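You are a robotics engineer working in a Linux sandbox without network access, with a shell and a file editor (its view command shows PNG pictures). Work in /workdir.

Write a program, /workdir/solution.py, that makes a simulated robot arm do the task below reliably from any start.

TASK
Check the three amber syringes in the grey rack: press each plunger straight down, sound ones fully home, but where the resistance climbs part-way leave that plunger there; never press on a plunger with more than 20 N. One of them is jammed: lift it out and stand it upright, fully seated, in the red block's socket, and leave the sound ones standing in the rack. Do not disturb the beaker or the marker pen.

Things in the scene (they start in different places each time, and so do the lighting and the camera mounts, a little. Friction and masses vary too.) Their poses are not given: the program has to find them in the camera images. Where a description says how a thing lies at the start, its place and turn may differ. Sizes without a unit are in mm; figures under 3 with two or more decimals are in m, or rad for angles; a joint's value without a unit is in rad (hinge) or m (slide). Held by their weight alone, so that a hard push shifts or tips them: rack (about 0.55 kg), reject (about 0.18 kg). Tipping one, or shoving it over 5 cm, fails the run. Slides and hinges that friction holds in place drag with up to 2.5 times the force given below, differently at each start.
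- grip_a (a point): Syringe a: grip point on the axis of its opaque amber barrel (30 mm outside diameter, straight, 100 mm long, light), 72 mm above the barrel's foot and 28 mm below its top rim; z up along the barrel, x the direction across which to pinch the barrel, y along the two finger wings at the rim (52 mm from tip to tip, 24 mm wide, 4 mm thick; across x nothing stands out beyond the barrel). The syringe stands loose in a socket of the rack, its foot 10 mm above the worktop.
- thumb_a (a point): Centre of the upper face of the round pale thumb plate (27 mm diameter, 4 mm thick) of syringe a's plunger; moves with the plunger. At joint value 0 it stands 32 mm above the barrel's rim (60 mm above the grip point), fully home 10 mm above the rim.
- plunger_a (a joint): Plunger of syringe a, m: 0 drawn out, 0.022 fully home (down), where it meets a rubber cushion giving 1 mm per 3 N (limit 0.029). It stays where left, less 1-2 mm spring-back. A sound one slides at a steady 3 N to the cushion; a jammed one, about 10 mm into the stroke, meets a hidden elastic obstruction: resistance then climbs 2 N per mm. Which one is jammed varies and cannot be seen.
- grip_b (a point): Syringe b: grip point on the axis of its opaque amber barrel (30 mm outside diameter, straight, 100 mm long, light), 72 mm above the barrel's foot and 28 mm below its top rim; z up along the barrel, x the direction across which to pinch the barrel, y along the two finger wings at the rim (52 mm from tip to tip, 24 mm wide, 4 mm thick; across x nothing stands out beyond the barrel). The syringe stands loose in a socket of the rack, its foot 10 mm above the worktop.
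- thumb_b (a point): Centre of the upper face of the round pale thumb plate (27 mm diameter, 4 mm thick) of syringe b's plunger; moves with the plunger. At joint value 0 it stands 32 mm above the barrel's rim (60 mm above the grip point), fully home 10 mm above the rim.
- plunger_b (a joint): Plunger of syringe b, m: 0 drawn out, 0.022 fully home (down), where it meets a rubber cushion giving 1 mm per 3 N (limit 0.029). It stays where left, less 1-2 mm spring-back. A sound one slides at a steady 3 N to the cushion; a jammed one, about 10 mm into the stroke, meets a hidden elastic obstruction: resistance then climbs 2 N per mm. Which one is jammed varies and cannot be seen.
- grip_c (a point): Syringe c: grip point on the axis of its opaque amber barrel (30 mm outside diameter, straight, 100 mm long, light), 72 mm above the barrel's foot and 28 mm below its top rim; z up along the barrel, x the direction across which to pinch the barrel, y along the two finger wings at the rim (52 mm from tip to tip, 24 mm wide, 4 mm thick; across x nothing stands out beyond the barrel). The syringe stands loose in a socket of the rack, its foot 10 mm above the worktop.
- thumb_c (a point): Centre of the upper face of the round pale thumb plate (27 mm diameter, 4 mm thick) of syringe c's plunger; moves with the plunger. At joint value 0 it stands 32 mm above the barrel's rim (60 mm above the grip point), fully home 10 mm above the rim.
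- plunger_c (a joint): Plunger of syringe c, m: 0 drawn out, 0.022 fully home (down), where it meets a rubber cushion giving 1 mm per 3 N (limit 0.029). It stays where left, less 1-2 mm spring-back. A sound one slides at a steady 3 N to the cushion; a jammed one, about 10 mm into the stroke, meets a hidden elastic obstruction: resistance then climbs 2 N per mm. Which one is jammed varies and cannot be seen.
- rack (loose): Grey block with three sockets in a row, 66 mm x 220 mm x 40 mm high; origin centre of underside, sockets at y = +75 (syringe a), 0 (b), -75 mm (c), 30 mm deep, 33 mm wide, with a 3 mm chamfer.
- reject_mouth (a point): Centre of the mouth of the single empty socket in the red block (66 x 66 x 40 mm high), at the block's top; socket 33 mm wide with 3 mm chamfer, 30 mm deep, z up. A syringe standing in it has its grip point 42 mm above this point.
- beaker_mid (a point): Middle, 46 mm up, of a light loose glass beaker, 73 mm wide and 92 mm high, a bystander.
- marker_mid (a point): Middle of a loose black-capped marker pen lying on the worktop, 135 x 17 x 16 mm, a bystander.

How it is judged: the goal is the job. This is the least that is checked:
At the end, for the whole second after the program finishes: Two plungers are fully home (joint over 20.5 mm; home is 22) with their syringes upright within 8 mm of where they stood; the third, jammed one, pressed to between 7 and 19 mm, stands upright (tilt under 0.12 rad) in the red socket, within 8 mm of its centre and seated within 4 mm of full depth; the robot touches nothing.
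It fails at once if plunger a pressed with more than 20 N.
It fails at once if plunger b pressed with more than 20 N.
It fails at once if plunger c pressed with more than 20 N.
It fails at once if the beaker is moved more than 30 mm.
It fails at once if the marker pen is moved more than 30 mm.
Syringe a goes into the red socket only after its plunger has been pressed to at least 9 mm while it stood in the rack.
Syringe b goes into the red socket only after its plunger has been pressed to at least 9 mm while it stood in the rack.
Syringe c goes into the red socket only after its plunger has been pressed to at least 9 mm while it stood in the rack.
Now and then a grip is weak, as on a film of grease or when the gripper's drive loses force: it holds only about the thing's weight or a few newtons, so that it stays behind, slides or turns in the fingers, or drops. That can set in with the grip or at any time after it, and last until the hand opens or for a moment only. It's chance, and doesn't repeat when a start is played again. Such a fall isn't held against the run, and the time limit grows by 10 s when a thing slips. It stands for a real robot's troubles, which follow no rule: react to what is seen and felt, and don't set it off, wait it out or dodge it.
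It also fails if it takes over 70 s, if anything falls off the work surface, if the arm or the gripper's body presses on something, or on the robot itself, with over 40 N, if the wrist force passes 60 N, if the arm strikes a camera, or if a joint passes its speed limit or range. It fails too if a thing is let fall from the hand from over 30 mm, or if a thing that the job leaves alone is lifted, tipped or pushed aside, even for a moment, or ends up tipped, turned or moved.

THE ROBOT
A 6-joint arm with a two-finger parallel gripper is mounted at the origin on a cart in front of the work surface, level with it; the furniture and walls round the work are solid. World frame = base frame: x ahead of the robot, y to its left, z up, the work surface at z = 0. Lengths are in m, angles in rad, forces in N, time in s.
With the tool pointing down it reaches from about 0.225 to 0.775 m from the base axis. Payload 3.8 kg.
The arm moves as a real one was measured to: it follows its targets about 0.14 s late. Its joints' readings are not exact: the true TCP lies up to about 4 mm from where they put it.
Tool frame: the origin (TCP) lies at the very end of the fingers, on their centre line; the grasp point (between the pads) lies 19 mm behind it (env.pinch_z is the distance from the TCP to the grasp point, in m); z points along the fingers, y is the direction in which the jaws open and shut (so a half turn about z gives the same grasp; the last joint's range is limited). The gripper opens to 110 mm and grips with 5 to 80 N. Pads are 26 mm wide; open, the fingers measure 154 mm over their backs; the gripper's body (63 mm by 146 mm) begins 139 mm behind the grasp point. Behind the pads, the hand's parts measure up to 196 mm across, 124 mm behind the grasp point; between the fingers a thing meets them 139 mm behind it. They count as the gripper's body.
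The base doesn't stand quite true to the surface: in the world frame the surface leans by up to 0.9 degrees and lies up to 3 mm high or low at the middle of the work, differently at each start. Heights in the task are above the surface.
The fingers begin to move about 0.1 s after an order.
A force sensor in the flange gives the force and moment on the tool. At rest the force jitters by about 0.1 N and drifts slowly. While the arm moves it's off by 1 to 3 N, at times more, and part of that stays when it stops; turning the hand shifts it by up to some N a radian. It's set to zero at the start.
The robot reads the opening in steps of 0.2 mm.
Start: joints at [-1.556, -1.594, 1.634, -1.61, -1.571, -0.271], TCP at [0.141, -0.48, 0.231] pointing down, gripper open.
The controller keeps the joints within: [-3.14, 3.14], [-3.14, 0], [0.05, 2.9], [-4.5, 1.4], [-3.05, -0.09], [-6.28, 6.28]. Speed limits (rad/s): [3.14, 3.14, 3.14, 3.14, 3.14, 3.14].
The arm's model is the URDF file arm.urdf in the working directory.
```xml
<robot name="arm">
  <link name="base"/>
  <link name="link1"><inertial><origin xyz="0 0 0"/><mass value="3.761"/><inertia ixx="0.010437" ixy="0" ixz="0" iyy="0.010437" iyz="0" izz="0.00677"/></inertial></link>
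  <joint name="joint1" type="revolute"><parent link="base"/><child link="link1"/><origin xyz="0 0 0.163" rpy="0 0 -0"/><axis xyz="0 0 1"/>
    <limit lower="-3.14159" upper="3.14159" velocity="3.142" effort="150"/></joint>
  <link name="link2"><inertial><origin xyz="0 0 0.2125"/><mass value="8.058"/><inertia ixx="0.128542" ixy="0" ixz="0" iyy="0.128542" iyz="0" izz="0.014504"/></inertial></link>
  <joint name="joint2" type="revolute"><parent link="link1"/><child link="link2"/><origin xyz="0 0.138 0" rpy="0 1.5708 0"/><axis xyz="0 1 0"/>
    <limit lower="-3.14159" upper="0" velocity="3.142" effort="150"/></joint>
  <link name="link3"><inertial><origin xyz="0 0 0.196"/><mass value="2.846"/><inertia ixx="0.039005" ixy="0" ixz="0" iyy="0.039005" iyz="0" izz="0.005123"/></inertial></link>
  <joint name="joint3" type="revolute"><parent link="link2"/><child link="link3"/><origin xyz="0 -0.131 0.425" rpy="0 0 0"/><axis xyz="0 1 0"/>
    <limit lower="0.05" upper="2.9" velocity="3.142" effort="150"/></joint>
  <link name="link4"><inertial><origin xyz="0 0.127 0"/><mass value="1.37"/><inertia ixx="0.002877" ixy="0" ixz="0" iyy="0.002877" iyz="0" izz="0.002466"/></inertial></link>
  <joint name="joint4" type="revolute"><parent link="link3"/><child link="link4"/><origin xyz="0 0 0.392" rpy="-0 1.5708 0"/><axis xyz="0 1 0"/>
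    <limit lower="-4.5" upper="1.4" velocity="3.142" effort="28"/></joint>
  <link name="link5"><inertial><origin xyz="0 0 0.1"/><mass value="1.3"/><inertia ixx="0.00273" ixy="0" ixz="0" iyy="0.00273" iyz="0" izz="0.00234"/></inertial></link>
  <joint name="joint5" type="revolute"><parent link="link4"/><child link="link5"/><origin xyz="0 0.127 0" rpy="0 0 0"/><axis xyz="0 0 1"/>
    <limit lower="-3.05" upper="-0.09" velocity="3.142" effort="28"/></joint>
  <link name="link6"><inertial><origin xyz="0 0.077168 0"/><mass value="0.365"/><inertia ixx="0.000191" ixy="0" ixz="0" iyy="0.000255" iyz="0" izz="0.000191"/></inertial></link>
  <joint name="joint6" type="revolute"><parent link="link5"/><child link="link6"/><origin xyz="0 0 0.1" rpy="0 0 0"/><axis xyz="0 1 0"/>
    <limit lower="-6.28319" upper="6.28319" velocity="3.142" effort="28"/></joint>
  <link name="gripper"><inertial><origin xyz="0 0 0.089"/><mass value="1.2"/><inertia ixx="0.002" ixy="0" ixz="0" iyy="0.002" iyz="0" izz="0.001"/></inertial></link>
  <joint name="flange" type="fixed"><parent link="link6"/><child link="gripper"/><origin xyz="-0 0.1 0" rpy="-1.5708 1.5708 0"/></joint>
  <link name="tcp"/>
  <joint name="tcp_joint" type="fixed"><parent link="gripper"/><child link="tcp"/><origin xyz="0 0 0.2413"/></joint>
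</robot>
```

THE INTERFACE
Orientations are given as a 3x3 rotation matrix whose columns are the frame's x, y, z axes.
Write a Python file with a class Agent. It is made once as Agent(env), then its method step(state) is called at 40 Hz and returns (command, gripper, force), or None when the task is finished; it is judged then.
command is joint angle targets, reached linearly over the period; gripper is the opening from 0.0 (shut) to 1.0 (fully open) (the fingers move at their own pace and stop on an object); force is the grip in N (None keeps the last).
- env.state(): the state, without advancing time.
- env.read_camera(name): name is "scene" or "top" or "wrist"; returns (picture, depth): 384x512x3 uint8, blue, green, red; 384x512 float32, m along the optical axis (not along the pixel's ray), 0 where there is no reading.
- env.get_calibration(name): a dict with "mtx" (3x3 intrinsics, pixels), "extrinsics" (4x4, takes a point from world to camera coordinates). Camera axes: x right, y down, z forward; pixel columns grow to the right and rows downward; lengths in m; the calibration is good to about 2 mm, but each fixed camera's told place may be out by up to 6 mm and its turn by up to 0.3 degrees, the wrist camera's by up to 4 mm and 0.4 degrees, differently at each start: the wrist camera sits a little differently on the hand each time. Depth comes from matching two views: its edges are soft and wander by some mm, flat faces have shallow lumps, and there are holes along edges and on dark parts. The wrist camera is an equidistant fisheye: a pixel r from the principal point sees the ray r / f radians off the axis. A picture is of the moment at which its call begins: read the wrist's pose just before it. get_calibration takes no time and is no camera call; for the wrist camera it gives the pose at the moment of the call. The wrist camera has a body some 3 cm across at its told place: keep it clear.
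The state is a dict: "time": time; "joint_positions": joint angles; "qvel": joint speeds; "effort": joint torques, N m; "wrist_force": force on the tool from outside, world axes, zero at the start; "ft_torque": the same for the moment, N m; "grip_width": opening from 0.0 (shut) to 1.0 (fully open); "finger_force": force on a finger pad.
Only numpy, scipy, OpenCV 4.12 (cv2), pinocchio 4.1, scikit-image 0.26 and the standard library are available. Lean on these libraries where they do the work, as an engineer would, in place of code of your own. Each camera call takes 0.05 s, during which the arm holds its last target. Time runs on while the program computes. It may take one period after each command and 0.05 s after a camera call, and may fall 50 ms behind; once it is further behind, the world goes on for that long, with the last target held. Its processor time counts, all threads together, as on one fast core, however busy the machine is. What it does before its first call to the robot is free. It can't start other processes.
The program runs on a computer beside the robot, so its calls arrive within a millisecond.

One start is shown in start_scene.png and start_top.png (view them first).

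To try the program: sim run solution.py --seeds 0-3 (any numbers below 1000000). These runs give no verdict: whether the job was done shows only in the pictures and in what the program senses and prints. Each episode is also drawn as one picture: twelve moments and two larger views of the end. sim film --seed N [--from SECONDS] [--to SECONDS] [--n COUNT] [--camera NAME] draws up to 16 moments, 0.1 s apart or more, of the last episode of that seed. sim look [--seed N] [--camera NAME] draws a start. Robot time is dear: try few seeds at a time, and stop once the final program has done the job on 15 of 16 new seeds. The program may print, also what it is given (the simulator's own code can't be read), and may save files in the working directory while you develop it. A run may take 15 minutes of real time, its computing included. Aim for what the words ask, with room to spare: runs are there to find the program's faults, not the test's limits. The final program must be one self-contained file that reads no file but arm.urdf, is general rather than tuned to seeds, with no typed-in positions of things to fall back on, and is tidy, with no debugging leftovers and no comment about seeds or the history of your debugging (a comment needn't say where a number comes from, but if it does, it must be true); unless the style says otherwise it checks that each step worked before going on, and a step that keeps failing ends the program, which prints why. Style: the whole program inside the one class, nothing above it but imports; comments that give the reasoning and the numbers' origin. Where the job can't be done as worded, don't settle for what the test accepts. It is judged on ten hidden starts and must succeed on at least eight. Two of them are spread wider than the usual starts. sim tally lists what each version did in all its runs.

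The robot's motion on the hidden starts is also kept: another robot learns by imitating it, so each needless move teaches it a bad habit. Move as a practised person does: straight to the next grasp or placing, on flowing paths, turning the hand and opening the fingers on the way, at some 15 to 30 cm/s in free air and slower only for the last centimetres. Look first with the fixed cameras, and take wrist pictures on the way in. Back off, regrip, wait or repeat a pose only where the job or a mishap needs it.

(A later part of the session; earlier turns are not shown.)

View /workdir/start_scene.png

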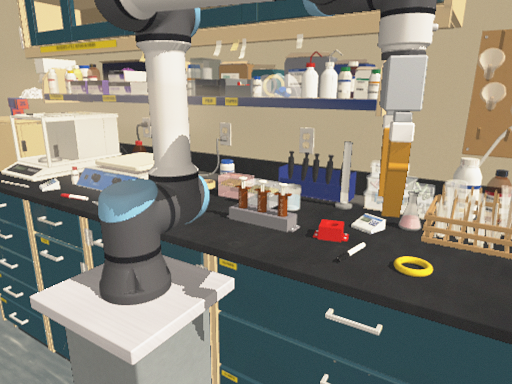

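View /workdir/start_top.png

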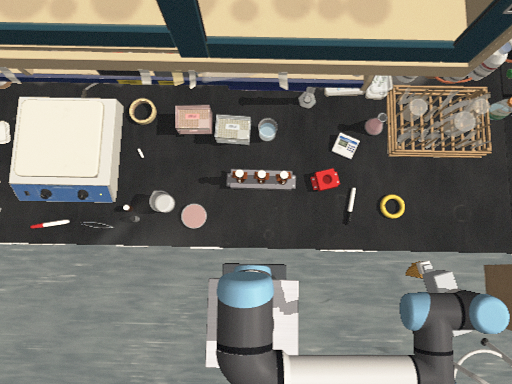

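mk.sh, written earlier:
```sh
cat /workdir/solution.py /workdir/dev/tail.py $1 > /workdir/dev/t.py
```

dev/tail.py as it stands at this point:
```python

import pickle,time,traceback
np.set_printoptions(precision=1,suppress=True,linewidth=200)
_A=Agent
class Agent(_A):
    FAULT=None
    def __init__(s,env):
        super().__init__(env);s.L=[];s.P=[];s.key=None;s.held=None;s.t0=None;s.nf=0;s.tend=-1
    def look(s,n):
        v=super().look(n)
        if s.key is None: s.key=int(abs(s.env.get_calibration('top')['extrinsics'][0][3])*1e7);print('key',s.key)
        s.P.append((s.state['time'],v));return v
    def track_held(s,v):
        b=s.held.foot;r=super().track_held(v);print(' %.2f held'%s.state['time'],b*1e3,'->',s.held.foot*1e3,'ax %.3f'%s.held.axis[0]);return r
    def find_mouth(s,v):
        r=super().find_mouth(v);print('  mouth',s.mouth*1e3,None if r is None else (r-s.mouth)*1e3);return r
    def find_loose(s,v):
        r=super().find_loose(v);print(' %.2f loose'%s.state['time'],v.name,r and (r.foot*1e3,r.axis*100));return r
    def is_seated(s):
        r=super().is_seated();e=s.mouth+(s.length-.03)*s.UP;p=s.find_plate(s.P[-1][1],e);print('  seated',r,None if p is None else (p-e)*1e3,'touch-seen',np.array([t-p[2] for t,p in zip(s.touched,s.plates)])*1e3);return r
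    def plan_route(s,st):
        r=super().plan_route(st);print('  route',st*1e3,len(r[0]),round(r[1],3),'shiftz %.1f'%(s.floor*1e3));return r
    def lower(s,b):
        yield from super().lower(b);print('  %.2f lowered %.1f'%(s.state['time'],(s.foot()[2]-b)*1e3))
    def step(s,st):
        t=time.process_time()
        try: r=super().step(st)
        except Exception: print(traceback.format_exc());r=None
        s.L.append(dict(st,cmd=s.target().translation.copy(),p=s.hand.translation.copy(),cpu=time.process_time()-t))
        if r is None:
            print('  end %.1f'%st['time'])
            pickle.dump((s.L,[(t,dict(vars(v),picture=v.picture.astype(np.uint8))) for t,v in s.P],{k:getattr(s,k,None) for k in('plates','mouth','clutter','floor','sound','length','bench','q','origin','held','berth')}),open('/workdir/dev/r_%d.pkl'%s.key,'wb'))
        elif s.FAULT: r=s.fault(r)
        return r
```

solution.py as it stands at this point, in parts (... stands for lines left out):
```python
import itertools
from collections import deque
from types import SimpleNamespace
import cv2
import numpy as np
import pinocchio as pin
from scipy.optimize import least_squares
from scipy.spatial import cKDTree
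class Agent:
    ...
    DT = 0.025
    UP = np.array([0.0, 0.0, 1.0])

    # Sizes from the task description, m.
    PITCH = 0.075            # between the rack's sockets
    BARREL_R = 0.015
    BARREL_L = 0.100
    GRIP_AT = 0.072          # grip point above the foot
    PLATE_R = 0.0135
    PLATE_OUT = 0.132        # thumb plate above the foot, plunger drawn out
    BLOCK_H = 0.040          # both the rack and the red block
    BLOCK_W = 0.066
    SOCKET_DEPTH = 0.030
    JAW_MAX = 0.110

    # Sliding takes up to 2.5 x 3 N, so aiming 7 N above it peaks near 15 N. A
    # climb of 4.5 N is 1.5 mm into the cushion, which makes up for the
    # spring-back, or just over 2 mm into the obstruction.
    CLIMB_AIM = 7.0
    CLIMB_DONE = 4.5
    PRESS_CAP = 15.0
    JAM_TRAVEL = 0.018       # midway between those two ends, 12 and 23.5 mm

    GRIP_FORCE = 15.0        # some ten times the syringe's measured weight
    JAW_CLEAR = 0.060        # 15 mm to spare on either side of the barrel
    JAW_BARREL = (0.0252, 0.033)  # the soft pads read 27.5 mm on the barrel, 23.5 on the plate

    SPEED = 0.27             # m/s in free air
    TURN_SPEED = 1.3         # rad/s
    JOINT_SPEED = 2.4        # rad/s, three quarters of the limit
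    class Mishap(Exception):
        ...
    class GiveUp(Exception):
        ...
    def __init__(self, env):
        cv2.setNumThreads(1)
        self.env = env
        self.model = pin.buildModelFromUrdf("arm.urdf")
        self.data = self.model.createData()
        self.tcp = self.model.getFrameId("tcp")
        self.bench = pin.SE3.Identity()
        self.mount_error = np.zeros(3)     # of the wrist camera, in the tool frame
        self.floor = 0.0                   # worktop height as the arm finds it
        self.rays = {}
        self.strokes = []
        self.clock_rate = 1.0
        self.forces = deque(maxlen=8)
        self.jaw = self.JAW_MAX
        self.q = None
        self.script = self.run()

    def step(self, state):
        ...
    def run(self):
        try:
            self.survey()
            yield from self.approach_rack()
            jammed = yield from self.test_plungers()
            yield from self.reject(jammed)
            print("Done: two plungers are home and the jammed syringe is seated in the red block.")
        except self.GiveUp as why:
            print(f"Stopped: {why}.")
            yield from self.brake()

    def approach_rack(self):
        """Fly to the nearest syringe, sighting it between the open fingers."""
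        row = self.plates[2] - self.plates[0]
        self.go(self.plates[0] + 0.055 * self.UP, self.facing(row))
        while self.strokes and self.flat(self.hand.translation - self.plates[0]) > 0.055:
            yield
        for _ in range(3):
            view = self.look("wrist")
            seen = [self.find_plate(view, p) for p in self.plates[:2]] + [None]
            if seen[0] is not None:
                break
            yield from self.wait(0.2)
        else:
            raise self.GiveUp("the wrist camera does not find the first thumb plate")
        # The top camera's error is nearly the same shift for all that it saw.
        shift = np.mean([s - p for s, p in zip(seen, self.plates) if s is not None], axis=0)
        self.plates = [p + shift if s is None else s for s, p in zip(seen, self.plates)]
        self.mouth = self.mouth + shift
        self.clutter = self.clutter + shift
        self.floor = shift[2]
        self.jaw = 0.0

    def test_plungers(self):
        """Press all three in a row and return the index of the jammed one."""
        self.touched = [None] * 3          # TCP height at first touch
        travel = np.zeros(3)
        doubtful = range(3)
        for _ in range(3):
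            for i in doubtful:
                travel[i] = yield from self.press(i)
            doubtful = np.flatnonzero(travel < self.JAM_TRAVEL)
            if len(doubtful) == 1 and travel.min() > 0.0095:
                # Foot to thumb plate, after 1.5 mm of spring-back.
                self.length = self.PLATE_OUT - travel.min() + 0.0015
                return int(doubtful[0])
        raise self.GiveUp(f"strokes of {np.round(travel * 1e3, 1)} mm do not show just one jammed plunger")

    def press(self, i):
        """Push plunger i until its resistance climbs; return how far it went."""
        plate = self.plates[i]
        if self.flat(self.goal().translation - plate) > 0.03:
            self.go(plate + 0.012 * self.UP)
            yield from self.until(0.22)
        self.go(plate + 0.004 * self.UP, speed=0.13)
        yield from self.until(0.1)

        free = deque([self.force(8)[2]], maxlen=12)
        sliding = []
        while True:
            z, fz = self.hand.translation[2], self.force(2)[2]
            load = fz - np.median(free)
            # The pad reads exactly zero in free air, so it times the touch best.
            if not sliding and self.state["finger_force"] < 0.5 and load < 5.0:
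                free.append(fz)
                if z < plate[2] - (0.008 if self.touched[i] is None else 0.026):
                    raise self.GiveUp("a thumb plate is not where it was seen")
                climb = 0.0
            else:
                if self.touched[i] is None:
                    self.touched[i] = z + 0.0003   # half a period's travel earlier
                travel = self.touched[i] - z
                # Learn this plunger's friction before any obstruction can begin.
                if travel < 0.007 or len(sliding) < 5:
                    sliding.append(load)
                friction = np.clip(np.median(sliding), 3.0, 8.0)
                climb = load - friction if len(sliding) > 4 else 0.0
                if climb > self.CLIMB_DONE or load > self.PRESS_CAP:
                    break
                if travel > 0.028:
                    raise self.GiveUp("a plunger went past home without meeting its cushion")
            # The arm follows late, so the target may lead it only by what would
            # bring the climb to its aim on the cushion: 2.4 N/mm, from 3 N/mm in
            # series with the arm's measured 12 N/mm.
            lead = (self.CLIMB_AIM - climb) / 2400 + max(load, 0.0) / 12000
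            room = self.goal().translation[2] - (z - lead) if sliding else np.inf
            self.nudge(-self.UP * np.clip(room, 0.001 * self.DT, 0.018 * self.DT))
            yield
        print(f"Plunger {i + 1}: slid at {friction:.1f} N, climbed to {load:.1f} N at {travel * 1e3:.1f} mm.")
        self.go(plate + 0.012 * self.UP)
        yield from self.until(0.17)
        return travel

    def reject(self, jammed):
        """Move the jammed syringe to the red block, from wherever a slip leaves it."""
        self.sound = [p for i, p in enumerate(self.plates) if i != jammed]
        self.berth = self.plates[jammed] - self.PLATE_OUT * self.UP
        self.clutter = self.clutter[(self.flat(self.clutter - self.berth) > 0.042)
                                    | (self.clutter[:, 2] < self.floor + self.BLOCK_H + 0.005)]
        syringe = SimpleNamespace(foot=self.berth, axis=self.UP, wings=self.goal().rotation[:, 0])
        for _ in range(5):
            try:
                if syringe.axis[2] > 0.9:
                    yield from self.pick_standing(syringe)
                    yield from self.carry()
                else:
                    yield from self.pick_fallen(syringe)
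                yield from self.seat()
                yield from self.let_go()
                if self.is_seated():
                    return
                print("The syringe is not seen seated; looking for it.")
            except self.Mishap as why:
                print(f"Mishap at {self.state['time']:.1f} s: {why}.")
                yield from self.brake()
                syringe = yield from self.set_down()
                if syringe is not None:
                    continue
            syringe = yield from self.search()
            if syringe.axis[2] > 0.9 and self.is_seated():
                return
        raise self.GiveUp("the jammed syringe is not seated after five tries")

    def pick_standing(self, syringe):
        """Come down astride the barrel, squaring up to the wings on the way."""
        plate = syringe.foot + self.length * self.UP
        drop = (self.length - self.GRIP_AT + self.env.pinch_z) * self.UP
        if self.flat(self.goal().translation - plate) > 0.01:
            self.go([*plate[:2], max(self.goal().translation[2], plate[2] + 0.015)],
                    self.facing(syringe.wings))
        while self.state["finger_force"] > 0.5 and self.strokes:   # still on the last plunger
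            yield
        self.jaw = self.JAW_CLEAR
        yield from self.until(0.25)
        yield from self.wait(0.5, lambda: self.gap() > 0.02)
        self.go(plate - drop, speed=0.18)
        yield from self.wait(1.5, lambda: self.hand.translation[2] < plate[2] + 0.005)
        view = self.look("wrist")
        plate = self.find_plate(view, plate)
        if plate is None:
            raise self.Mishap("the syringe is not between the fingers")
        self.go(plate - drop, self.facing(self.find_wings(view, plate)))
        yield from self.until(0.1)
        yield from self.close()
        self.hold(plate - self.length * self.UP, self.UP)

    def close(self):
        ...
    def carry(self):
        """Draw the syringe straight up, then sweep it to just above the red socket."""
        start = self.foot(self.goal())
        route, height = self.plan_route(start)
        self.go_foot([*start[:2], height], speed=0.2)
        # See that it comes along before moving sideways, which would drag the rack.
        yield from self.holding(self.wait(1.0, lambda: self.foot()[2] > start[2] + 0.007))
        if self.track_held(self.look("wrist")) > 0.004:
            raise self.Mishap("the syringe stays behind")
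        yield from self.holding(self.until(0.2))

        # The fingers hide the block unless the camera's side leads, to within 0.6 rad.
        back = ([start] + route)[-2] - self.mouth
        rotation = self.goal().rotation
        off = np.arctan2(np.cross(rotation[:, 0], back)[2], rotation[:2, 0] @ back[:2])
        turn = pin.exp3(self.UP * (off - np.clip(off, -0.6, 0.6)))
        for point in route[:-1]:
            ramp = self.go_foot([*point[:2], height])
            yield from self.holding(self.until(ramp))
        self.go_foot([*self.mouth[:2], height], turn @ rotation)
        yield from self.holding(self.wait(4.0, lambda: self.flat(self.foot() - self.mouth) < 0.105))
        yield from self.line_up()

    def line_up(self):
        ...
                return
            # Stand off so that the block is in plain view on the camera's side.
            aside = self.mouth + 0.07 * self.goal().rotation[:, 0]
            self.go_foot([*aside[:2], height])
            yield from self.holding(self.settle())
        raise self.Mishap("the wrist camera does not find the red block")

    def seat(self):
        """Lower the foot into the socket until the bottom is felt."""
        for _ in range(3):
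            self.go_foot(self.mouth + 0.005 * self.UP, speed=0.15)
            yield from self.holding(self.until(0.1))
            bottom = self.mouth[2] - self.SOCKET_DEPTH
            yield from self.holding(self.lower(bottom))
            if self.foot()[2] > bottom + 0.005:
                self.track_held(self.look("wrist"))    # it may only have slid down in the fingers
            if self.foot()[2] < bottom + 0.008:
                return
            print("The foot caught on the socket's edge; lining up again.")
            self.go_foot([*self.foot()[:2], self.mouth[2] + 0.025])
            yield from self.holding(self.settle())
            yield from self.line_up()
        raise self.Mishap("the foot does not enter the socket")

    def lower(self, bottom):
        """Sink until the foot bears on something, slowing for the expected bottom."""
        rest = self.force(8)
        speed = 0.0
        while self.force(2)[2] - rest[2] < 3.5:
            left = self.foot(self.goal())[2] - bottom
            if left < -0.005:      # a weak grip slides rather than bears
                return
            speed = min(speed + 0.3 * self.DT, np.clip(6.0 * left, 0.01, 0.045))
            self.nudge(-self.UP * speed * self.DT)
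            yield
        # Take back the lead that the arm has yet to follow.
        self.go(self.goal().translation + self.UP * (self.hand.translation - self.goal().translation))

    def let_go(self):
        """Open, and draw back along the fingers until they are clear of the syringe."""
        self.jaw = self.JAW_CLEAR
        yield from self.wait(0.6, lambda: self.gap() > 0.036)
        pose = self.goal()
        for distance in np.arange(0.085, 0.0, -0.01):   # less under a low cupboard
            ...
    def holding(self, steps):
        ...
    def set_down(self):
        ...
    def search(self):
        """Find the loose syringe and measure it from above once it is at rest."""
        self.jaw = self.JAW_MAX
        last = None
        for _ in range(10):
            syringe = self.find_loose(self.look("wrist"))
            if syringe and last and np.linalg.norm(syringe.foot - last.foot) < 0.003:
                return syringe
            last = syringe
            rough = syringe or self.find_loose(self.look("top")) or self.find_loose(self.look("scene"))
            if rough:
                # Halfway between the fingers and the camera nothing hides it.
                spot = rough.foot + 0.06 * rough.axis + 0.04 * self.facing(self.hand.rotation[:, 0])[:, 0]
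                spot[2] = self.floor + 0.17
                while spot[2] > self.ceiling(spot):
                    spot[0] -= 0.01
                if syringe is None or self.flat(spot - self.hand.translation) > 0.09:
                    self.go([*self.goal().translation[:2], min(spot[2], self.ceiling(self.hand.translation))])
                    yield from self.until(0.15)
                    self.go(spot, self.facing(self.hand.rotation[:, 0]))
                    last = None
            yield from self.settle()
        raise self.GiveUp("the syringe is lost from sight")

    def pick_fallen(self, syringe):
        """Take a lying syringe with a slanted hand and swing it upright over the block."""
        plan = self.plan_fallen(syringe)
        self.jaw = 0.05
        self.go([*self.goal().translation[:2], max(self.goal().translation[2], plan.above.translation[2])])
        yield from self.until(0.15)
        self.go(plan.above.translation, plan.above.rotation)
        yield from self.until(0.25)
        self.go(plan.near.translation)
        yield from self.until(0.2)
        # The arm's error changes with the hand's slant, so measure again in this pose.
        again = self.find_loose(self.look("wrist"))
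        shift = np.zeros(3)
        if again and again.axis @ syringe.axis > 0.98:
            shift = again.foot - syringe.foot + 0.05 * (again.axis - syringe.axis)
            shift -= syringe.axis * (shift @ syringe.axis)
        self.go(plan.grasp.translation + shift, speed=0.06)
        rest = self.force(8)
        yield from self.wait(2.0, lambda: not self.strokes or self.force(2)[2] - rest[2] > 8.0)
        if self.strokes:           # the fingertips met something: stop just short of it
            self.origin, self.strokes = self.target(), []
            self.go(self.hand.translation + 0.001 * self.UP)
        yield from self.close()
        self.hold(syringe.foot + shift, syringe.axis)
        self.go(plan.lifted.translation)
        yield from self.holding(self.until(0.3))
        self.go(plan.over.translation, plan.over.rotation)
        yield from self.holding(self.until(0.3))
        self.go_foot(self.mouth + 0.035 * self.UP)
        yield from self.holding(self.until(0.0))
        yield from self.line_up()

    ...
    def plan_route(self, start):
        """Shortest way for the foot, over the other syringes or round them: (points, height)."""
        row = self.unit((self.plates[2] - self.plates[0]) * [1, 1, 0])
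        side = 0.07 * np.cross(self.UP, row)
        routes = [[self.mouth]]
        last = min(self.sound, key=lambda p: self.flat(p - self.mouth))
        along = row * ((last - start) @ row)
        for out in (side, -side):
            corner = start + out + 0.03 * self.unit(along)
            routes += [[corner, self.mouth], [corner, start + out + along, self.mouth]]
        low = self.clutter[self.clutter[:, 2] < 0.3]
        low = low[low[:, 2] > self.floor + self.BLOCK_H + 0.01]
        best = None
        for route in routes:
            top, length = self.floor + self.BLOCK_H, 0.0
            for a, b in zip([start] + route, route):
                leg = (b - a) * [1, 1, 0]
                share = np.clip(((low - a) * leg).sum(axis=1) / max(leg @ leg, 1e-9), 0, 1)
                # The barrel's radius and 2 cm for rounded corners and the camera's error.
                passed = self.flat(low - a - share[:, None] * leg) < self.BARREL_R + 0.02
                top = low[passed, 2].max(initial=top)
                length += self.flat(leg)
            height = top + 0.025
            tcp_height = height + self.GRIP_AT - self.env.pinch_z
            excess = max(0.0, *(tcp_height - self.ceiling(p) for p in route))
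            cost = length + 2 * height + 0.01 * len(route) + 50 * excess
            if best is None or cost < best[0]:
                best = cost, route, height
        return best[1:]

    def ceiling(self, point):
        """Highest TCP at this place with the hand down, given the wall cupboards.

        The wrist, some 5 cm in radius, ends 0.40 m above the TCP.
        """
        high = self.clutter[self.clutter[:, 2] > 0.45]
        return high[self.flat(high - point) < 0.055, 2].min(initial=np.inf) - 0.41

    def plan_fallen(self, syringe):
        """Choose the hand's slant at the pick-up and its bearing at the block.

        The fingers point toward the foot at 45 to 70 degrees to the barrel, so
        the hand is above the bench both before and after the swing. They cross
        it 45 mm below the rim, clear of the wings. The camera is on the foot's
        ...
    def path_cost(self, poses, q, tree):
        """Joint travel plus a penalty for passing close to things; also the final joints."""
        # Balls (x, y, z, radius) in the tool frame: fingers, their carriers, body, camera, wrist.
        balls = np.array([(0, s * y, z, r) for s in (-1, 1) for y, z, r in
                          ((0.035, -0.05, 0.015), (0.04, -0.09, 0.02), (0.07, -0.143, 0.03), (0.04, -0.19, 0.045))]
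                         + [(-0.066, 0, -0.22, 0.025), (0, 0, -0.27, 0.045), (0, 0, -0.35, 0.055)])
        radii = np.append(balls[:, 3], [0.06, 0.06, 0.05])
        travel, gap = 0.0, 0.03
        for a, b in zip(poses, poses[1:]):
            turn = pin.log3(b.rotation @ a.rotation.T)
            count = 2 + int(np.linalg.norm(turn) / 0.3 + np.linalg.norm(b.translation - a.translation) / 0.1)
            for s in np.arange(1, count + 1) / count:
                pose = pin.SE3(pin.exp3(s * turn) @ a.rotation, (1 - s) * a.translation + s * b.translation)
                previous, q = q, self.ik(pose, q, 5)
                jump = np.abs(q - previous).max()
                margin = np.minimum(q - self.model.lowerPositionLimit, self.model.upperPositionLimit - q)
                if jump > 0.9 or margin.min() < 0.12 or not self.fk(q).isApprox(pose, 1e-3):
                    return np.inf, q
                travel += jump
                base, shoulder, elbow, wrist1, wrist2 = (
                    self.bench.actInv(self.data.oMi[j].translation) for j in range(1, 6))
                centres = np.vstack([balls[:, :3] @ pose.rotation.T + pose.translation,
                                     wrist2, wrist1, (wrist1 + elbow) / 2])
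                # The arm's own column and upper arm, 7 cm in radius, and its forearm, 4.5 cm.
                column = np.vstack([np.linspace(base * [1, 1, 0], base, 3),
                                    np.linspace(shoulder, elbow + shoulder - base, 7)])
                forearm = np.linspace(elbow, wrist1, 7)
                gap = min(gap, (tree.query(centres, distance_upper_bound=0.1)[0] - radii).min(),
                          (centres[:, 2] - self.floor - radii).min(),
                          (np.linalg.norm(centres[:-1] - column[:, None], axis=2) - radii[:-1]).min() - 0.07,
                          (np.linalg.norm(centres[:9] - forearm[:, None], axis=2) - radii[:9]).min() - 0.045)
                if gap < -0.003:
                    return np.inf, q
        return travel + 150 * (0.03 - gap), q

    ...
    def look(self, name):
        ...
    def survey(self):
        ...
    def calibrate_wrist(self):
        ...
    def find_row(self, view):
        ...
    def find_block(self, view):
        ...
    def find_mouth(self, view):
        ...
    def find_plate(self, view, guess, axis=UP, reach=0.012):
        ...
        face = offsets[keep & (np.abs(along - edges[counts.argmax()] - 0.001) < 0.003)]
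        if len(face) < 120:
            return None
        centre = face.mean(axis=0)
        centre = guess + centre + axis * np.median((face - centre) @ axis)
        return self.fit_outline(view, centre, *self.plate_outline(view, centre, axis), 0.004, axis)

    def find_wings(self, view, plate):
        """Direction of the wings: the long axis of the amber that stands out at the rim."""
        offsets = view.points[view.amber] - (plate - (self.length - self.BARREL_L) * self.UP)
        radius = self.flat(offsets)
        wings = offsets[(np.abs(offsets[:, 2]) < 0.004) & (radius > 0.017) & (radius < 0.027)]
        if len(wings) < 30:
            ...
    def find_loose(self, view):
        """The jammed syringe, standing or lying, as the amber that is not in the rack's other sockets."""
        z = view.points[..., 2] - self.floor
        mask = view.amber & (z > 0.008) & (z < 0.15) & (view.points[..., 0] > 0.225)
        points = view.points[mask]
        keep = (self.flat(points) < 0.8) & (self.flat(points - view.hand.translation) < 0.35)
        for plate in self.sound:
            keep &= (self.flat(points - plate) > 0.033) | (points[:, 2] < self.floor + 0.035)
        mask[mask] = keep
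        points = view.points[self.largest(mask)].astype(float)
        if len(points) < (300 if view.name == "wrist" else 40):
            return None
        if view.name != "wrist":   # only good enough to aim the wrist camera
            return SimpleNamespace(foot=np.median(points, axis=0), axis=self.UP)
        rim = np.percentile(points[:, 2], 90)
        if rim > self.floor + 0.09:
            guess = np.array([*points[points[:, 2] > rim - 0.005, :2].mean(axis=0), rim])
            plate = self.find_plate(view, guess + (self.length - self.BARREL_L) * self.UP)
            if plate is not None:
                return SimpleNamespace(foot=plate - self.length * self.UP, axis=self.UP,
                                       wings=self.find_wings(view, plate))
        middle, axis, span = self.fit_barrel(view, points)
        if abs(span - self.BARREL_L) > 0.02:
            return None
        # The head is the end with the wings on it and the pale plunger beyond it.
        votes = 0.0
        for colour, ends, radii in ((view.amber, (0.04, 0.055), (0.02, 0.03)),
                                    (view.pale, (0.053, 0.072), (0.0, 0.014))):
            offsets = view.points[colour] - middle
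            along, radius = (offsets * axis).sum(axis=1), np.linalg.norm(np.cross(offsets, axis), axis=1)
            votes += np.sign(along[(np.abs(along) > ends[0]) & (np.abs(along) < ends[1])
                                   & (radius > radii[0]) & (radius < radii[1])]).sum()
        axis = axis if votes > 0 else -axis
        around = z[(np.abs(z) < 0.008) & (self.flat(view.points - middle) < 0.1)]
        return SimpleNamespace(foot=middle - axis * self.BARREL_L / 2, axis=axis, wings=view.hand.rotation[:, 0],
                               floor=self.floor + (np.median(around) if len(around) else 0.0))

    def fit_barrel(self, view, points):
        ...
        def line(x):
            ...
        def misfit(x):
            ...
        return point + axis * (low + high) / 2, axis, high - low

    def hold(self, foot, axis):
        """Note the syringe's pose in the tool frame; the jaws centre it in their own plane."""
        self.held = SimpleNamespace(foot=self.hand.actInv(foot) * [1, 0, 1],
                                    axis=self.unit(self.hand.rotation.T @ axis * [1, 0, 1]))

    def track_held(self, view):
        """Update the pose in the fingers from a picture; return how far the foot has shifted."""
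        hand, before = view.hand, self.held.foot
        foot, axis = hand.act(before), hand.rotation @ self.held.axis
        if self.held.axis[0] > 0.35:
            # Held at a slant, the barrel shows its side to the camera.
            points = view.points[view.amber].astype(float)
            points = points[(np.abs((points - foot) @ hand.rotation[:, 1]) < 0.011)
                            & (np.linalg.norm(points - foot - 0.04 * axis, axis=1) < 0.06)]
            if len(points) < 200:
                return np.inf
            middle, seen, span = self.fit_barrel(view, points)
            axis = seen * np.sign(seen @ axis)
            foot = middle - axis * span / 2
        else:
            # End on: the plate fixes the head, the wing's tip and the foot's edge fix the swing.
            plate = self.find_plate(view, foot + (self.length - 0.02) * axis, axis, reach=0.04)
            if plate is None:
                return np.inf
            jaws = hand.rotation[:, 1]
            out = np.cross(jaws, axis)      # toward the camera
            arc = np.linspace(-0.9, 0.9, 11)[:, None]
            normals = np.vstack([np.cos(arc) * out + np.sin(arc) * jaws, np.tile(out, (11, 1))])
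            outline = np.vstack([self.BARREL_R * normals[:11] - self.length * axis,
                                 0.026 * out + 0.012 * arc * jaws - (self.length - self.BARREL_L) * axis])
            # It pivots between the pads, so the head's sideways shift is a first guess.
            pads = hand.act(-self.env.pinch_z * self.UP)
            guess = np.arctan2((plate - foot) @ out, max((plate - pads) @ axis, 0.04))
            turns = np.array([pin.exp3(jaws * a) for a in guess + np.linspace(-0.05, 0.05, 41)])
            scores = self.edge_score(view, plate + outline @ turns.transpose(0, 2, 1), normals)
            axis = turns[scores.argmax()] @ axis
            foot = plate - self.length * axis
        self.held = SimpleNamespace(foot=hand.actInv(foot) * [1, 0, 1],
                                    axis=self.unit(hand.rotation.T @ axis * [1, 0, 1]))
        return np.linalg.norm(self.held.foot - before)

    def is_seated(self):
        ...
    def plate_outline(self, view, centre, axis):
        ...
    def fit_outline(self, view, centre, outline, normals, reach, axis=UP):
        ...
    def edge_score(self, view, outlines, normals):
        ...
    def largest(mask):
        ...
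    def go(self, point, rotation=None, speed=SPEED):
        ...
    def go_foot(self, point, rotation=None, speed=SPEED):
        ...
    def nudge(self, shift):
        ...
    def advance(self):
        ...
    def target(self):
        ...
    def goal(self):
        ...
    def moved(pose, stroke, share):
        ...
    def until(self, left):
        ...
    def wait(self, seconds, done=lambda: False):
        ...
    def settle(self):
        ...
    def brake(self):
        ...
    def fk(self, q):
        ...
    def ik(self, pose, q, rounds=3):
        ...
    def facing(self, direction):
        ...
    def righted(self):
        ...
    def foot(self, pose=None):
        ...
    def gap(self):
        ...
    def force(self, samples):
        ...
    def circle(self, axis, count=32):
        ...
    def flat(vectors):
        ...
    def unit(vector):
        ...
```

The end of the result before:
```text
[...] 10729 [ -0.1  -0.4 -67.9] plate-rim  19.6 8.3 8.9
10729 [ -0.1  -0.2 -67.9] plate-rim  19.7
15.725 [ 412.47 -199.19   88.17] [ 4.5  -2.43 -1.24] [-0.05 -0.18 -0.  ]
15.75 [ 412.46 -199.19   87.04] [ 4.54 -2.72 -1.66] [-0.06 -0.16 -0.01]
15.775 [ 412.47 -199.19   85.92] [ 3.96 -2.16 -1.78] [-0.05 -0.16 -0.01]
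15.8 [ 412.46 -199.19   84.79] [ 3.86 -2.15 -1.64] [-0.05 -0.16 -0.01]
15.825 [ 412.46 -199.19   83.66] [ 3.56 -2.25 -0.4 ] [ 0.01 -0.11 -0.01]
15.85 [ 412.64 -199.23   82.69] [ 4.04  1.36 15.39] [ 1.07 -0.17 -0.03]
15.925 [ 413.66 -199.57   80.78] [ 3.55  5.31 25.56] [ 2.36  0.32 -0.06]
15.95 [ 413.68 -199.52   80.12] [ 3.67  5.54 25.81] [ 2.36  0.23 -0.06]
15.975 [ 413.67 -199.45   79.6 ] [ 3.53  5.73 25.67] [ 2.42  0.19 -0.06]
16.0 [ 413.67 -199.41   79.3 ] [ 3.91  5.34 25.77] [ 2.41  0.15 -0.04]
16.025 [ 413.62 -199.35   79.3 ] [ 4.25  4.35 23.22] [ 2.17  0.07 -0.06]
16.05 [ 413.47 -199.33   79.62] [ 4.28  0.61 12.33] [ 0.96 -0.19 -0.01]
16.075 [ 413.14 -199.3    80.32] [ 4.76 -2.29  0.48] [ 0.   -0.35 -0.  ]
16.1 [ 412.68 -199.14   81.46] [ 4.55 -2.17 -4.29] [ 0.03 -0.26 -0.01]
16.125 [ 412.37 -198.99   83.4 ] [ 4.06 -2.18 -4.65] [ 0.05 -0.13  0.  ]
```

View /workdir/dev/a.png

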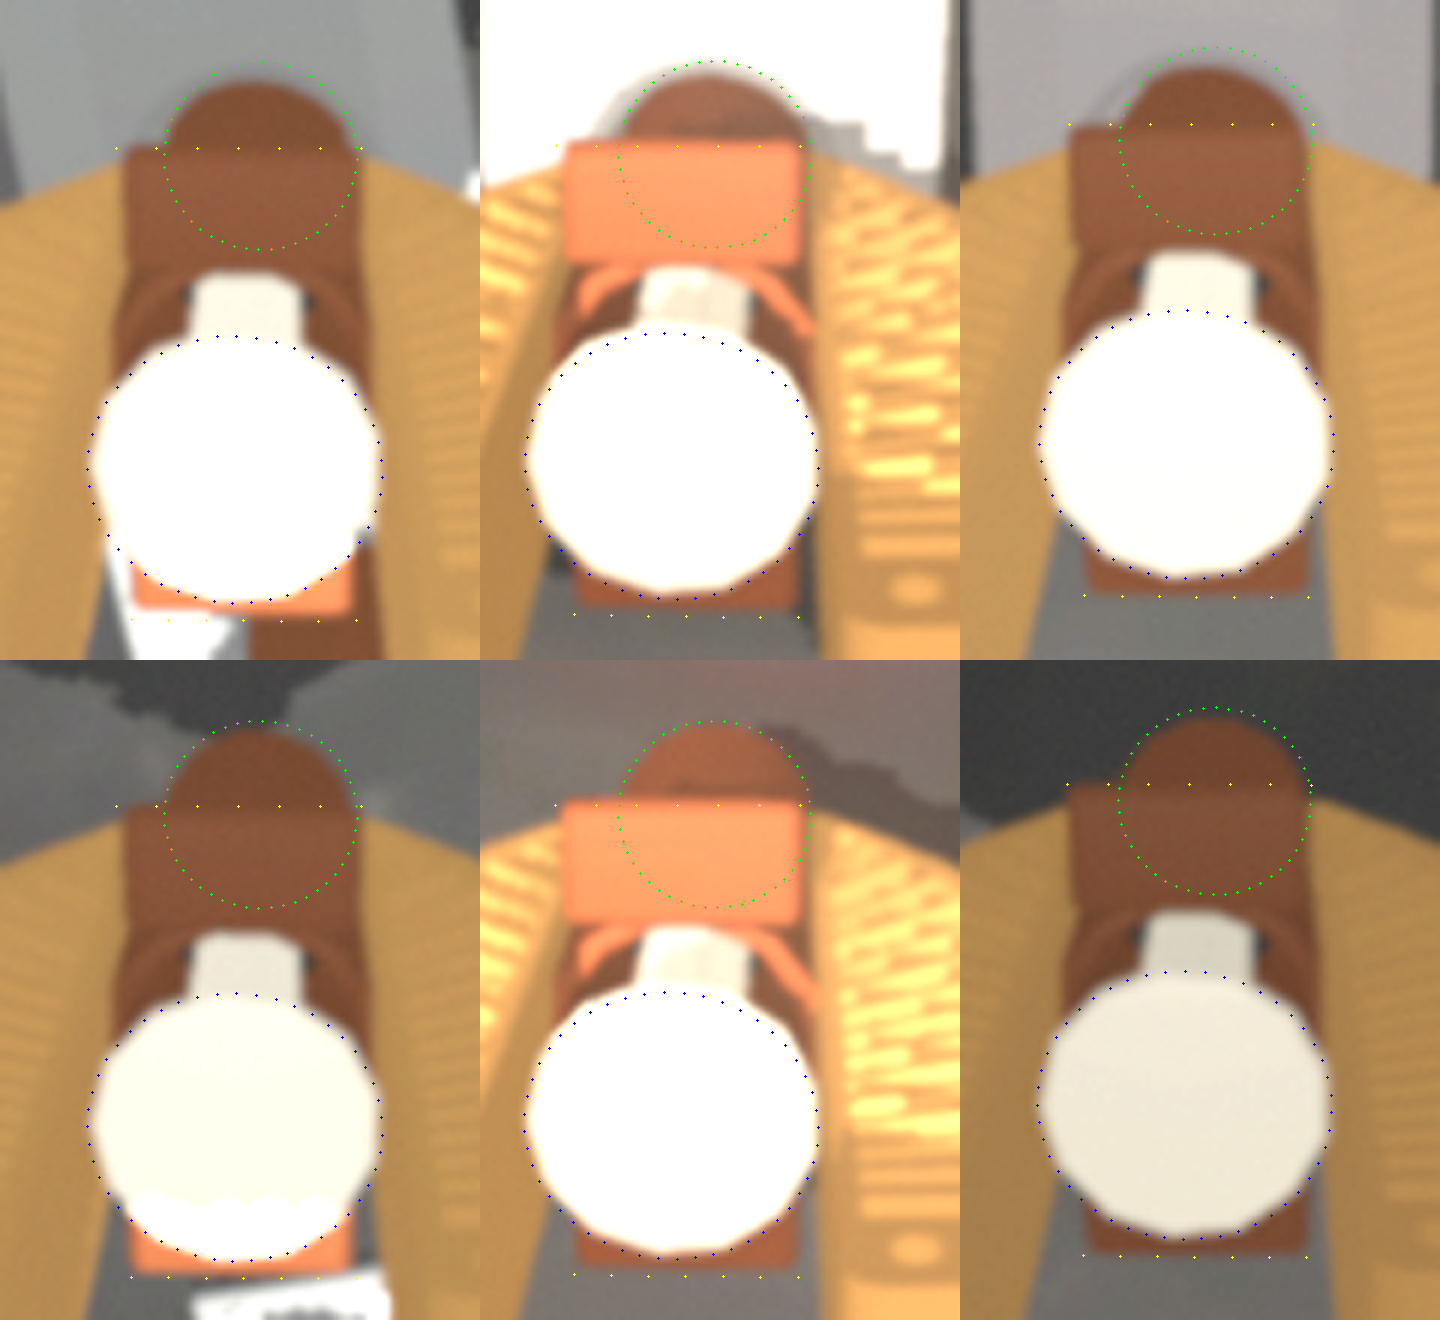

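```bash
cd /workdir; cat > dev/ed.py <<'E'
class Ed:
    def __init__(s,f='/workdir/solution.py'): s.f=f;s.t=open(f).read()
    def r(s,a,b):
        assert s.t.count(a)==1,(s.t.count(a),a);s.t=s.t.replace(a,b)
    def fn(s,name,new):
        import re
        i=s.t.index('    def %s('%name);j=re.compile(r'\n    (def |@|# ---)').search(s.t,i).start()
        s.t=s.t[:i]+new.strip('\n')+'\n'+s.t[j:]
    def w(s): open(s.f,'w').write(s.t)
E
cd dev; python3 - <<'E'
from ed import Ed
e=Ed()
e.r("""    PLATE_R = 0.0135
""","""    PLATE_R = 0.0135
""")
e.r("""    JAW_MAX = 0.110
""","""    JAW_MAX = 0.110
    SHOULDER = 0.008         # measured: the barrel has its full width only from here up
""")
e.r("""    JAM_TRAVEL = 0.018       # midway between those two ends, 12 and 23.5 mm
""","""    HOME_STROKE = 0.0238     # where a sound plunger is by then
    JAM_STROKE = 0.018       # midway between that and a jammed one's 12.5 mm
""")
e.fn('approach_rack','''
    def approach_rack(self):
        """Fly to the nearest syringe, sighting it between the open fingers."""
        first = self.plates[0]
        height = min(first[2] + 0.055, max(self.ceiling(first) - 0.005, first[2] + 0.02))
        self.go([*first[:2], height], self.facing(self.plates[2] - first))
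        while self.strokes and self.flat(self.hand.translation - first) > 0.055:
            yield
        for _ in range(3):
            view = self.look("wrist")
            seen = [self.find_standing(view, p - 0.003 * self.UP, reach=0.018) for p in self.plates[:2]]
            if seen[0]:
                break
            yield from self.wait(0.2)
        else:
            raise self.GiveUp("the wrist camera does not find the first syringe")
        # Plungers may start a few mm in; self.plates keeps their drawn-out places.
        # The top camera's error is nearly the same shift for all that it saw.
        seen = {i: s.foot + self.PLATE_OUT * self.UP for i, s in enumerate(seen) if s}
        shift = np.mean([plate - self.plates[i] for i, plate in seen.items()], axis=0)
        self.plates = [seen.get(i, plate + shift) for i, plate in enumerate(self.plates)]
        self.mouth = self.mouth + shift
        self.clutter[self.clutter[:, 2] < 0.3] += shift
        self.floor = shift[2]
        self.jaw = 0.0
        if height < self.plates[0][2] + 0.04:      # too low to shut on the way down
            yield from self.wait(0.4, lambda: self.gap() < 0.06)
''')
e.fn('test_plungers','''
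    def test_plungers(self):
        """Press all three in a row and return the index of the jammed one."""
        ends = np.zeros(3)
        doubtful = range(3)
        for _ in range(3):
            for i in doubtful:
                ends[i] = yield from self.press(i)
            # The rack is level, so the deepest press marks home for all three,
            # provided that the camera agrees it is about that deep.
            strokes = self.HOME_STROKE - (ends - ends.min())
            home_seen = self.plates[ends.argmin()][2] - ends.min() > self.JAM_STROKE
            print(f"The resistance climbed at {np.round(strokes * 1e3, 1)} mm.")
            doubtful = np.flatnonzero(strokes < self.HOME_STROKE - 0.0025) if home_seen else range(3)
            if len(doubtful) == 1 and 0.0095 < strokes.min() < self.JAM_STROKE:
                self.length = self.PLATE_OUT - strokes.min()       # foot to thumb plate
                return int(doubtful[0])
        raise self.GiveUp("the strokes do not show two sound plungers and one jammed")
''')
e.r('''climbs; return how far it went."""''','''climbs; return the fingertips' height there."""''')
e.r("""                if z < plate[2] - (0.008 if self.touched[i] is None else 0.026):
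                    raise self.GiveUp("a thumb plate is not where it was seen")
                climb = 0.0
            else:
                if self.touched[i] is None:
                    self.touched[i] = z + 0.0003   # half a period's travel earlier
                travel = self.touched[i] - z
                # Learn this plunger's friction before any obstruction can begin.
                if travel < 0.007 or len(sliding) < 5:
""","""                climb = 0.0
            else:
                # Learn this plunger's friction over the first 4 mm, well short of any obstruction.
                if len(sliding) < 11:
""")
e.r("""                if travel > 0.028:
                    raise self.GiveUp("a plunger went past home without meeting its cushion")
""","""            if z < plate[2] - 0.031:
                raise self.GiveUp("the fingertips went past home without meeting a plunger's cushion")
""")
e.r("""slid at {friction:.1f} N, climbed to {load:.1f} N at {travel * 1e3:.1f} mm.""","""slid at {friction:.1f} N, left at {load:.1f} N.""")
e.r("        return travel\n\n    def reject","        return z\n\n    def reject")
e.r("""        view = self.look("wrist")
        plate = self.find_plate(view, plate)
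        if plate is None:
            raise self.Mishap("the syringe is not between the fingers")
        self.go(plate - drop, self.facing(self.find_wings(view, plate)))
        yield from self.until(0.1)
        yield from self.close()
        self.hold(plate - self.length * self.UP, self.UP)
""","""        syringe = self.find_standing(self.look("wrist"), plate)
        if syringe is None:
            raise self.Mishap("the syringe is not between the fingers")
        self.length = syringe.length
        self.go(syringe.foot + grip, self.facing(syringe.wings))
        yield from self.until(0.1)
        yield from self.close()
        self.hold(self.hand, syringe.foot, self.UP)
""")
e.r("drop = (self.length - self.GRIP_AT + self.env.pinch_z) * self.UP","grip = (self.GRIP_AT - self.env.pinch_z) * self.UP")
e.r("self.go(plate - drop, speed=0.18)","self.go(syringe.foot + grip, speed=0.18)")
e.r("self.hold(syringe.foot + shift,","self.hold(self.hand, syringe.foot + shift,")
e.fn('find_wings','''
    def find_standing(self, view, guess, reach=0.012):
        """An upright syringe with its thumb plate near the guess; the wings give its height and turn."""
        plate = self.find_plate(view, guess, reach=reach)
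        if plate is None:
            return None
        offsets = view.points[view.amber] - plate
        radius = self.flat(offsets)
        wings = offsets[(np.abs(offsets[:, 2] + 0.022) < 0.017) & (radius > 0.017) & (radius < 0.027)]
        if len(wings) < 30:
            return None
        rim = np.percentile(wings[:, 2], 65)       # soft edges only ever read low
        wings = wings[np.abs(wings[:, 2] - rim) < 0.004, :2]
        length = self.BARREL_L - rim
        return SimpleNamespace(foot=plate - length * self.UP, axis=self.UP, length=length,
                               wings=np.append(np.linalg.eigh(wings.T @ wings)[1][:, 1], 0.0))
''')
e.r("""            plate = self.find_plate(view, guess + (self.length - self.BARREL_L) * self.UP)
            if plate is not None:
                return SimpleNamespace(foot=plate - self.length * self.UP, axis=self.UP,
                                       wings=self.find_wings(view, plate))
""","""            standing = self.find_standing(view, guess + (self.length - self.BARREL_L) * self.UP)
            if standing:
                return standing
""")
e.fn('hold','''
    def hold(self, hand, foot, axis):
        """Note the syringe's pose in the tool frame; the jaws centre it in their own plane."""
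        self.held = SimpleNamespace(foot=hand.actInv(foot) * [1, 0, 1],
                                    axis=self.unit(hand.rotation.T @ axis * [1, 0, 1]))
''')
e.r("def track_held(self, view):","def track_held(self, view, foot_hidden=False):")
e.r("self.BARREL_R * normals[:11] - self.length * axis,","self.BARREL_R * normals[:11] - (self.length - self.SHOULDER) * axis,")
e.r("            axis = turns[scores.argmax()] @ axis\n","            axis = axis if foot_hidden else turns[scores.argmax()] @ axis\n")
e.r("""        self.held = SimpleNamespace(foot=hand.actInv(foot) * [1, 0, 1],
                                    axis=self.unit(hand.rotation.T @ axis * [1, 0, 1]))
        return np""","""        self.hold(hand, foot, axis)
        return np""")
e.r('if self.track_held(self.look("wrist")) > 0.004','if self.track_held(self.look("wrist"), foot_hidden=True) > 0.004')
e.r('''            self.track_held(self.look("wrist"))
            foot = self.foot()''','''            self.track_held(self.look("wrist"), foot_hidden=True)
            foot = self.foot()''')
e.fn('seat','''
    def seat(self):
        """Lower the foot into the socket until the bottom is felt."""
        for _ in range(6):
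            if self.foot(self.goal())[2] > self.mouth[2] + 0.005:
                self.go_foot(self.mouth + 0.005 * self.UP, speed=0.15)
                yield from self.holding(self.until(0.1))
            bottom = self.mouth[2] - self.SOCKET_DEPTH
            rest = self.force(8)
            yield from self.holding(self.lower(bottom))
            if self.foot()[2] < bottom + 0.004:
                return
            # Stopped early: either the syringe has slid down in the fingers, or it has caught.
            push = np.zeros(3)
            for _ in self.settle():
                felt = self.force(1) - rest
                push += felt * [1, 1, 0] * max(felt[2], 0.0)
                yield
            self.track_held(self.look("wrist"), foot_hidden=True)
            if self.foot()[2] < bottom + 0.008:
                return
            print("The barrel caught on the socket's edge.")
            if self.foot()[2] < self.mouth[2] - 0.002:
                # The chamfer pushes toward the middle; give way by most of the 1.5 mm play.
                self.go(self.goal().translation + 0.0012 * self.unit(push) + 0.001 * self.UP)
                yield from self.holding(self.settle())
            else:
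                self.go_foot([*self.foot()[:2], self.mouth[2] + 0.02])
                yield from self.holding(self.settle())
                yield from self.line_up()
        raise self.Mishap("the foot does not enter the socket")
''')
e.r("np.clip(6.0 * left, 0.01, 0.045)","np.clip(5.0 * left, 0.012, 0.04)")
e.fn('ceiling','''
    def ceiling(self, point):
        """Highest TCP at this place with the hand down, given the shelves and cupboards."""
        high = self.clutter[self.clutter[:, 2] > 0.32]
        distance = self.flat(high - point)
        # Radius and height above the TCP, with a little to spare, of the wrist and the gripper's body.
        return min(high[distance < radius, 2].min(initial=np.inf) - height
                   for radius, height in ((0.06, 0.41), (0.088, 0.245)))
''')
e.r("""            height = top + 0.025
            tcp_height = height + self.GRIP_AT - self.env.pinch_z
            excess = max(0.0, *(tcp_height - self.ceiling(p) for p in route))
            cost = length + 2 * height + 0.01 * len(route) + 50 * excess
""","""            headroom = min(self.ceiling(p) for p in [start] + route) - self.held.foot[2]
            height = np.clip(headroom, top + 0.014, top + 0.025)
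            cost = length + 2 * height + 0.01 * len(route) + 50 * max(0.0, height - headroom)
""")
e.r("        self.jaw = self.JAW_MAX\n        self.q = None","        self.jaw = self.JAW_MAX\n        self.held = None\n        self.q = None")
e.w()
t=Ed('tail.py')
t.r("def track_held(s,v):","def track_held(s,v,**k):");t.r("super().track_held(v)","super().track_held(v,**k)")
t.r(",'touch-seen',np.array([t-p[2] for t,p in zip(s.touched,s.plates)])*1e3",",'len %.1f'%(s.length*1e3)")
t.r("for t,v in s.P]","for t,v in (s.P[3:] if len(s.P)<16 else s.P[3:4]+s.P[6:17])]")
t.r("    def lower(","""    def press(s,i):
        n=len(s.L);z=yield from super().press(i);print('   seen-depth %.1f peak %.1f'%((s.plates[i][2]-z)*1e3,max(2*l['finger_force'] for l in s.L[n+20:])));return z
    def lower(""")
t.w()
E
sh mk.sh; cd ..; sim run dev/t.py --seeds 0-7 | grep -v drawn
```

```text
seed 0: ran (17.75 s)
  peaks (forces smoothed over 0.04 s; joint_speed as a share of its limit): {'wrist_N': 17.31, 'joint_speed': 0.31}
  printed:
    key 61992
    Plunger 1: slid at 4.4 N, left at 9.0 N.
       seen-depth 25.7 peak 10.5
    Plunger 2: slid at 6.6 N, left at 11.5 N.
       seen-depth 14.0 peak 12.3
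    Plunger 3: slid at 4.1 N, left at 8.7 N.
       seen-depth 25.1 peak 10.3
    The resistance climbed at [23.8 12.3 23.3] mm.
      route [503.6 125.9   9.7] 2 0.065 shiftz -0.3
     11.97 held [-0.   0.  53.1] -> [-0.2  0.  53.6] ax -0.000
     13.50 held [-0.2  0.  53.6] -> [-0.3  0.  53.5] ax 0.001
      mouth [ 411.6 -201.1   39.7] [2.1 3.4 0.3]
      15.43 lowered -1.2
      seated True [ 0.7 -0.1 -0.4] len 118.8
    Done: two plungers are home and the jammed syringe is seated in the red block.
      end 16.4
seed 1: ran (18.17 s)
  peaks (forces smoothed over 0.04 s; joint_speed as a share of its limit): {'wrist_N': 13.23, 'joint_speed': 0.25}
  printed:
    key 11779
    Plunger 1: slid at 6.3 N, left at 10.9 N.
       seen-depth 23.8 peak 11.6
    Plunger 2: slid at 7.5 N, left at 12.4 N.
       seen-depth 24.1 peak 13.3
    Plunger 3: slid at 6.3 N, left at 11.0 N.
       seen-depth 12.8 peak 11.9
    The resistance climbed at [23.4 23.8 12.4] mm.
      route [546.4 259.9  18.4] 2 0.073 shiftz 8.1
     11.93 held [ 0.   0.  53.1] -> [ 0.3  0.  53. ] ax -0.000
     14.10 held [ 0.3  0.  53. ] -> [-1.  0. 53.] ax 0.009
      mouth [ 543.  -265.6   48.1] [-1.4  1.7  1.5]
      15.85 lowered 0.6
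      seated True [0.1 1.2 0.7] len 119.1
    Done: two plungers are home and the jammed syringe is seated in the red block.
      end 16.8
seed 2: ran (18.07 s)
  peaks (forces smoothed over 0.04 s; joint_speed as a share of its limit): {'wrist_N': 14.57, 'joint_speed': 0.23}
  printed:
    key 99027
    Plunger 1: slid at 6.8 N, left at 11.5 N.
       seen-depth 11.6 peak 12.2
    Plunger 2: slid at 6.9 N, left at 11.8 N.
       seen-depth 23.4 peak 13.3
    Plunger 3: slid at 7.2 N, left at 11.8 N.
       seen-depth 23.5 peak 13.2
    The resistance climbed at [11.9 23.7 23.8] mm.
      route [547.7 -26.5   5.9] 1 0.06 shiftz -4.9
     11.80 held [-0.  -0.  53.1] -> [ 0.6 -0.  52.6] ax -0.000
     12.82 held [ 0.6 -0.  52.6] -> [-1.1 -0.  52.6] ax 0.016
      mouth [ 427.9 -264.8   35.1] [ 0.  -2.   1.5]
      13.78 lowered 24.5
     14.22 held [-1.1 -0.  52.6] -> [-1.1 -0.  52.6] ax 0.016
    The barrel caught on the socket's edge.
      15.75 lowered 0.4
      seated True [1.3 1.5 0.2] len 119.0
    Done: two plungers are home and the jammed syringe is seated in the red block.
      end 16.7
seed 3: ran (16.75 s)
  peaks (forces smoothed over 0.04 s; joint_speed as a share of its limit): {'wrist_N': 16.65, 'joint_speed': 0.25}
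  printed:
    key 10729
    Plunger 1: slid at 5.3 N, left at 10.1 N.
       seen-depth 23.9 peak 11.5
    Plunger 2: slid at 3.0 N, left at 8.0 N.
       seen-depth 24.3 peak 9.4
    Plunger 3: slid at 5.0 N, left at 9.6 N.
       seen-depth 12.4 peak 10.7
    The resistance climbed at [23.8 23.7 12. ] mm.
      route [475.7  42.   11.5] 2 0.094 shiftz 0.9
     10.95 held [-0.   0.  53.1] -> [-0.2 -0.  52.8] ax 0.000
     12.47 held [-0.2 -0.  52.8] -> [-0.2 -0.  52.7] ax -0.001
      mouth [ 374.6 -265.3   40.9] [ 0.2 -0.9 -1.2]
      14.43 lowered 0.6
      seated True [-0.1  0.1  0.8] len 119.3
    Done: two plungers are home and the jammed syringe is seated in the red block.
      end 15.4
seed 4: ran (17.65 s)
  peaks (forces smoothed over 0.04 s; joint_speed as a share of its limit): {'wrist_N': 12.56, 'joint_speed': 0.3}
  printed:
    key 12226
    Plunger 1: slid at 6.4 N, left at 11.4 N.
       seen-depth 24.3 peak 12.5
    Plunger 2: slid at 4.7 N, left at 9.3 N.
       seen-depth 23.9 peak 10.8
    Plunger 3: slid at 5.0 N, left at 9.7 N.
       seen-depth 12.2 peak 10.2
    The resistance climbed at [23.8 23.4 11.7] mm.
      route [561.9 225.9  24.7] 3 0.079 shiftz 14.1
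     11.55 held [-0.   0.  53.1] -> [-0.1  0.  55.5] ax -0.000
     13.57 held [-0.1  0.  55.5] -> [-0.5  0.  55.4] ax 0.003
      mouth [ 469.1 -228.6   54.1] [-0.1 -1.3 -0.1]
      15.32 lowered 0.4
      seated True [0.7 0.2 0.5] len 119.5
    Done: two plungers are home and the jammed syringe is seated in the red block.
      end 16.3
seed 5: ran (16.12 s)
  peaks (forces smoothed over 0.04 s; joint_speed as a share of its limit): {'wrist_N': 13.58, 'joint_speed': 0.25}
  printed:
    key 13258
    Plunger 1: slid at 4.8 N, left at 9.4 N.
       seen-depth 22.1 peak 10.8
    Plunger 2: slid at 3.0 N, left at 7.6 N.
       seen-depth 10.5 peak 8.7
    Plunger 3: slid at 6.4 N, left at 11.3 N.
       seen-depth 22.4 peak 12.8
    The resistance climbed at [23.5 11.9 23.8] mm.
      route [462.4 -12.1  21.6] 2 0.1 shiftz 10.9
     10.80 held [-0.   0.  53.1] -> [ 0.3  0.  52.5] ax 0.000
     11.93 held [ 0.3  0.  52.5] -> [-0.6  0.  52.5] ax 0.007
      mouth [ 552.6 -212.3   50.9] [-2.1 -5.2  0.6]
      13.80 lowered 1.2
      seated True [-0.1  0.6  0.8] len 120.5
    Done: two plungers are home and the jammed syringe is seated in the red block.
      end 14.8
seed 6: ran (16.72 s)
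  peaks (forces smoothed over 0.04 s; joint_speed as a share of its limit): {'wrist_N': 12.32, 'joint_speed': 0.27}
  printed:
    key 254176
    Plunger 1: slid at 4.8 N, left at 9.6 N.
       seen-depth 22.9 peak 10.9
    Plunger 2: slid at 3.3 N, left at 8.0 N.
       seen-depth 22.6 peak 9.2
    Plunger 3: slid at 4.7 N, left at 9.2 N.
       seen-depth 11.0 peak 10.1
    The resistance climbed at [23.8 23.4 11.8] mm.
      route [503.2 117.3   8.1] 2 0.098 shiftz -2.7
     11.07 held [-0.   0.  53.1] -> [-0.5  0.  52.5] ax 0.000
     12.45 held [-0.5  0.  52.5] -> [-0.4  0.  52.5] ax -0.001
      mouth [ 627.1 -141.2   37.3] [-2.1 -4.7  0. ]
      14.40 lowered 1.2
      seated True [0.2 0.6 0.9] len 119.9
    Done: two plungers are home and the jammed syringe is seated in the red block.
      end 15.4
seed 7: ran (17.1 s)
  peaks (forces smoothed over 0.04 s; joint_speed as a share of its limit): {'wrist_N': 11.9, 'joint_speed': 0.23}
  printed:
    key 226432
    Plunger 1: slid at 6.4 N, left at 11.5 N.
       seen-depth 22.5 peak 12.3
    Plunger 2: slid at 4.7 N, left at 9.3 N.
       seen-depth 11.0 peak 10.0
    Plunger 3: slid at 4.9 N, left at 9.7 N.
       seen-depth 22.4 peak 11.1
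    The resistance climbed at [23.8 12.4 23.7] mm.
      route [525.1 113.5   1.3] 2 0.056 shiftz -9.3
     11.57 held [ 0.   0.  53.1] -> [-0.2  0.  52.4] ax -0.000
     12.70 held [-0.2  0.  52.4] -> [-0.4  0.  52.4] ax 0.001
      mouth [ 433.6 -135.1   30.7] [ 0.4 -3.3  0.6]
      14.78 lowered -3.3
      seated True [0.6 0.9 0.6] len 120.0
    Done: two plungers are home and the jammed syringe is seated in the red block.
      end 15.8
8 run
```

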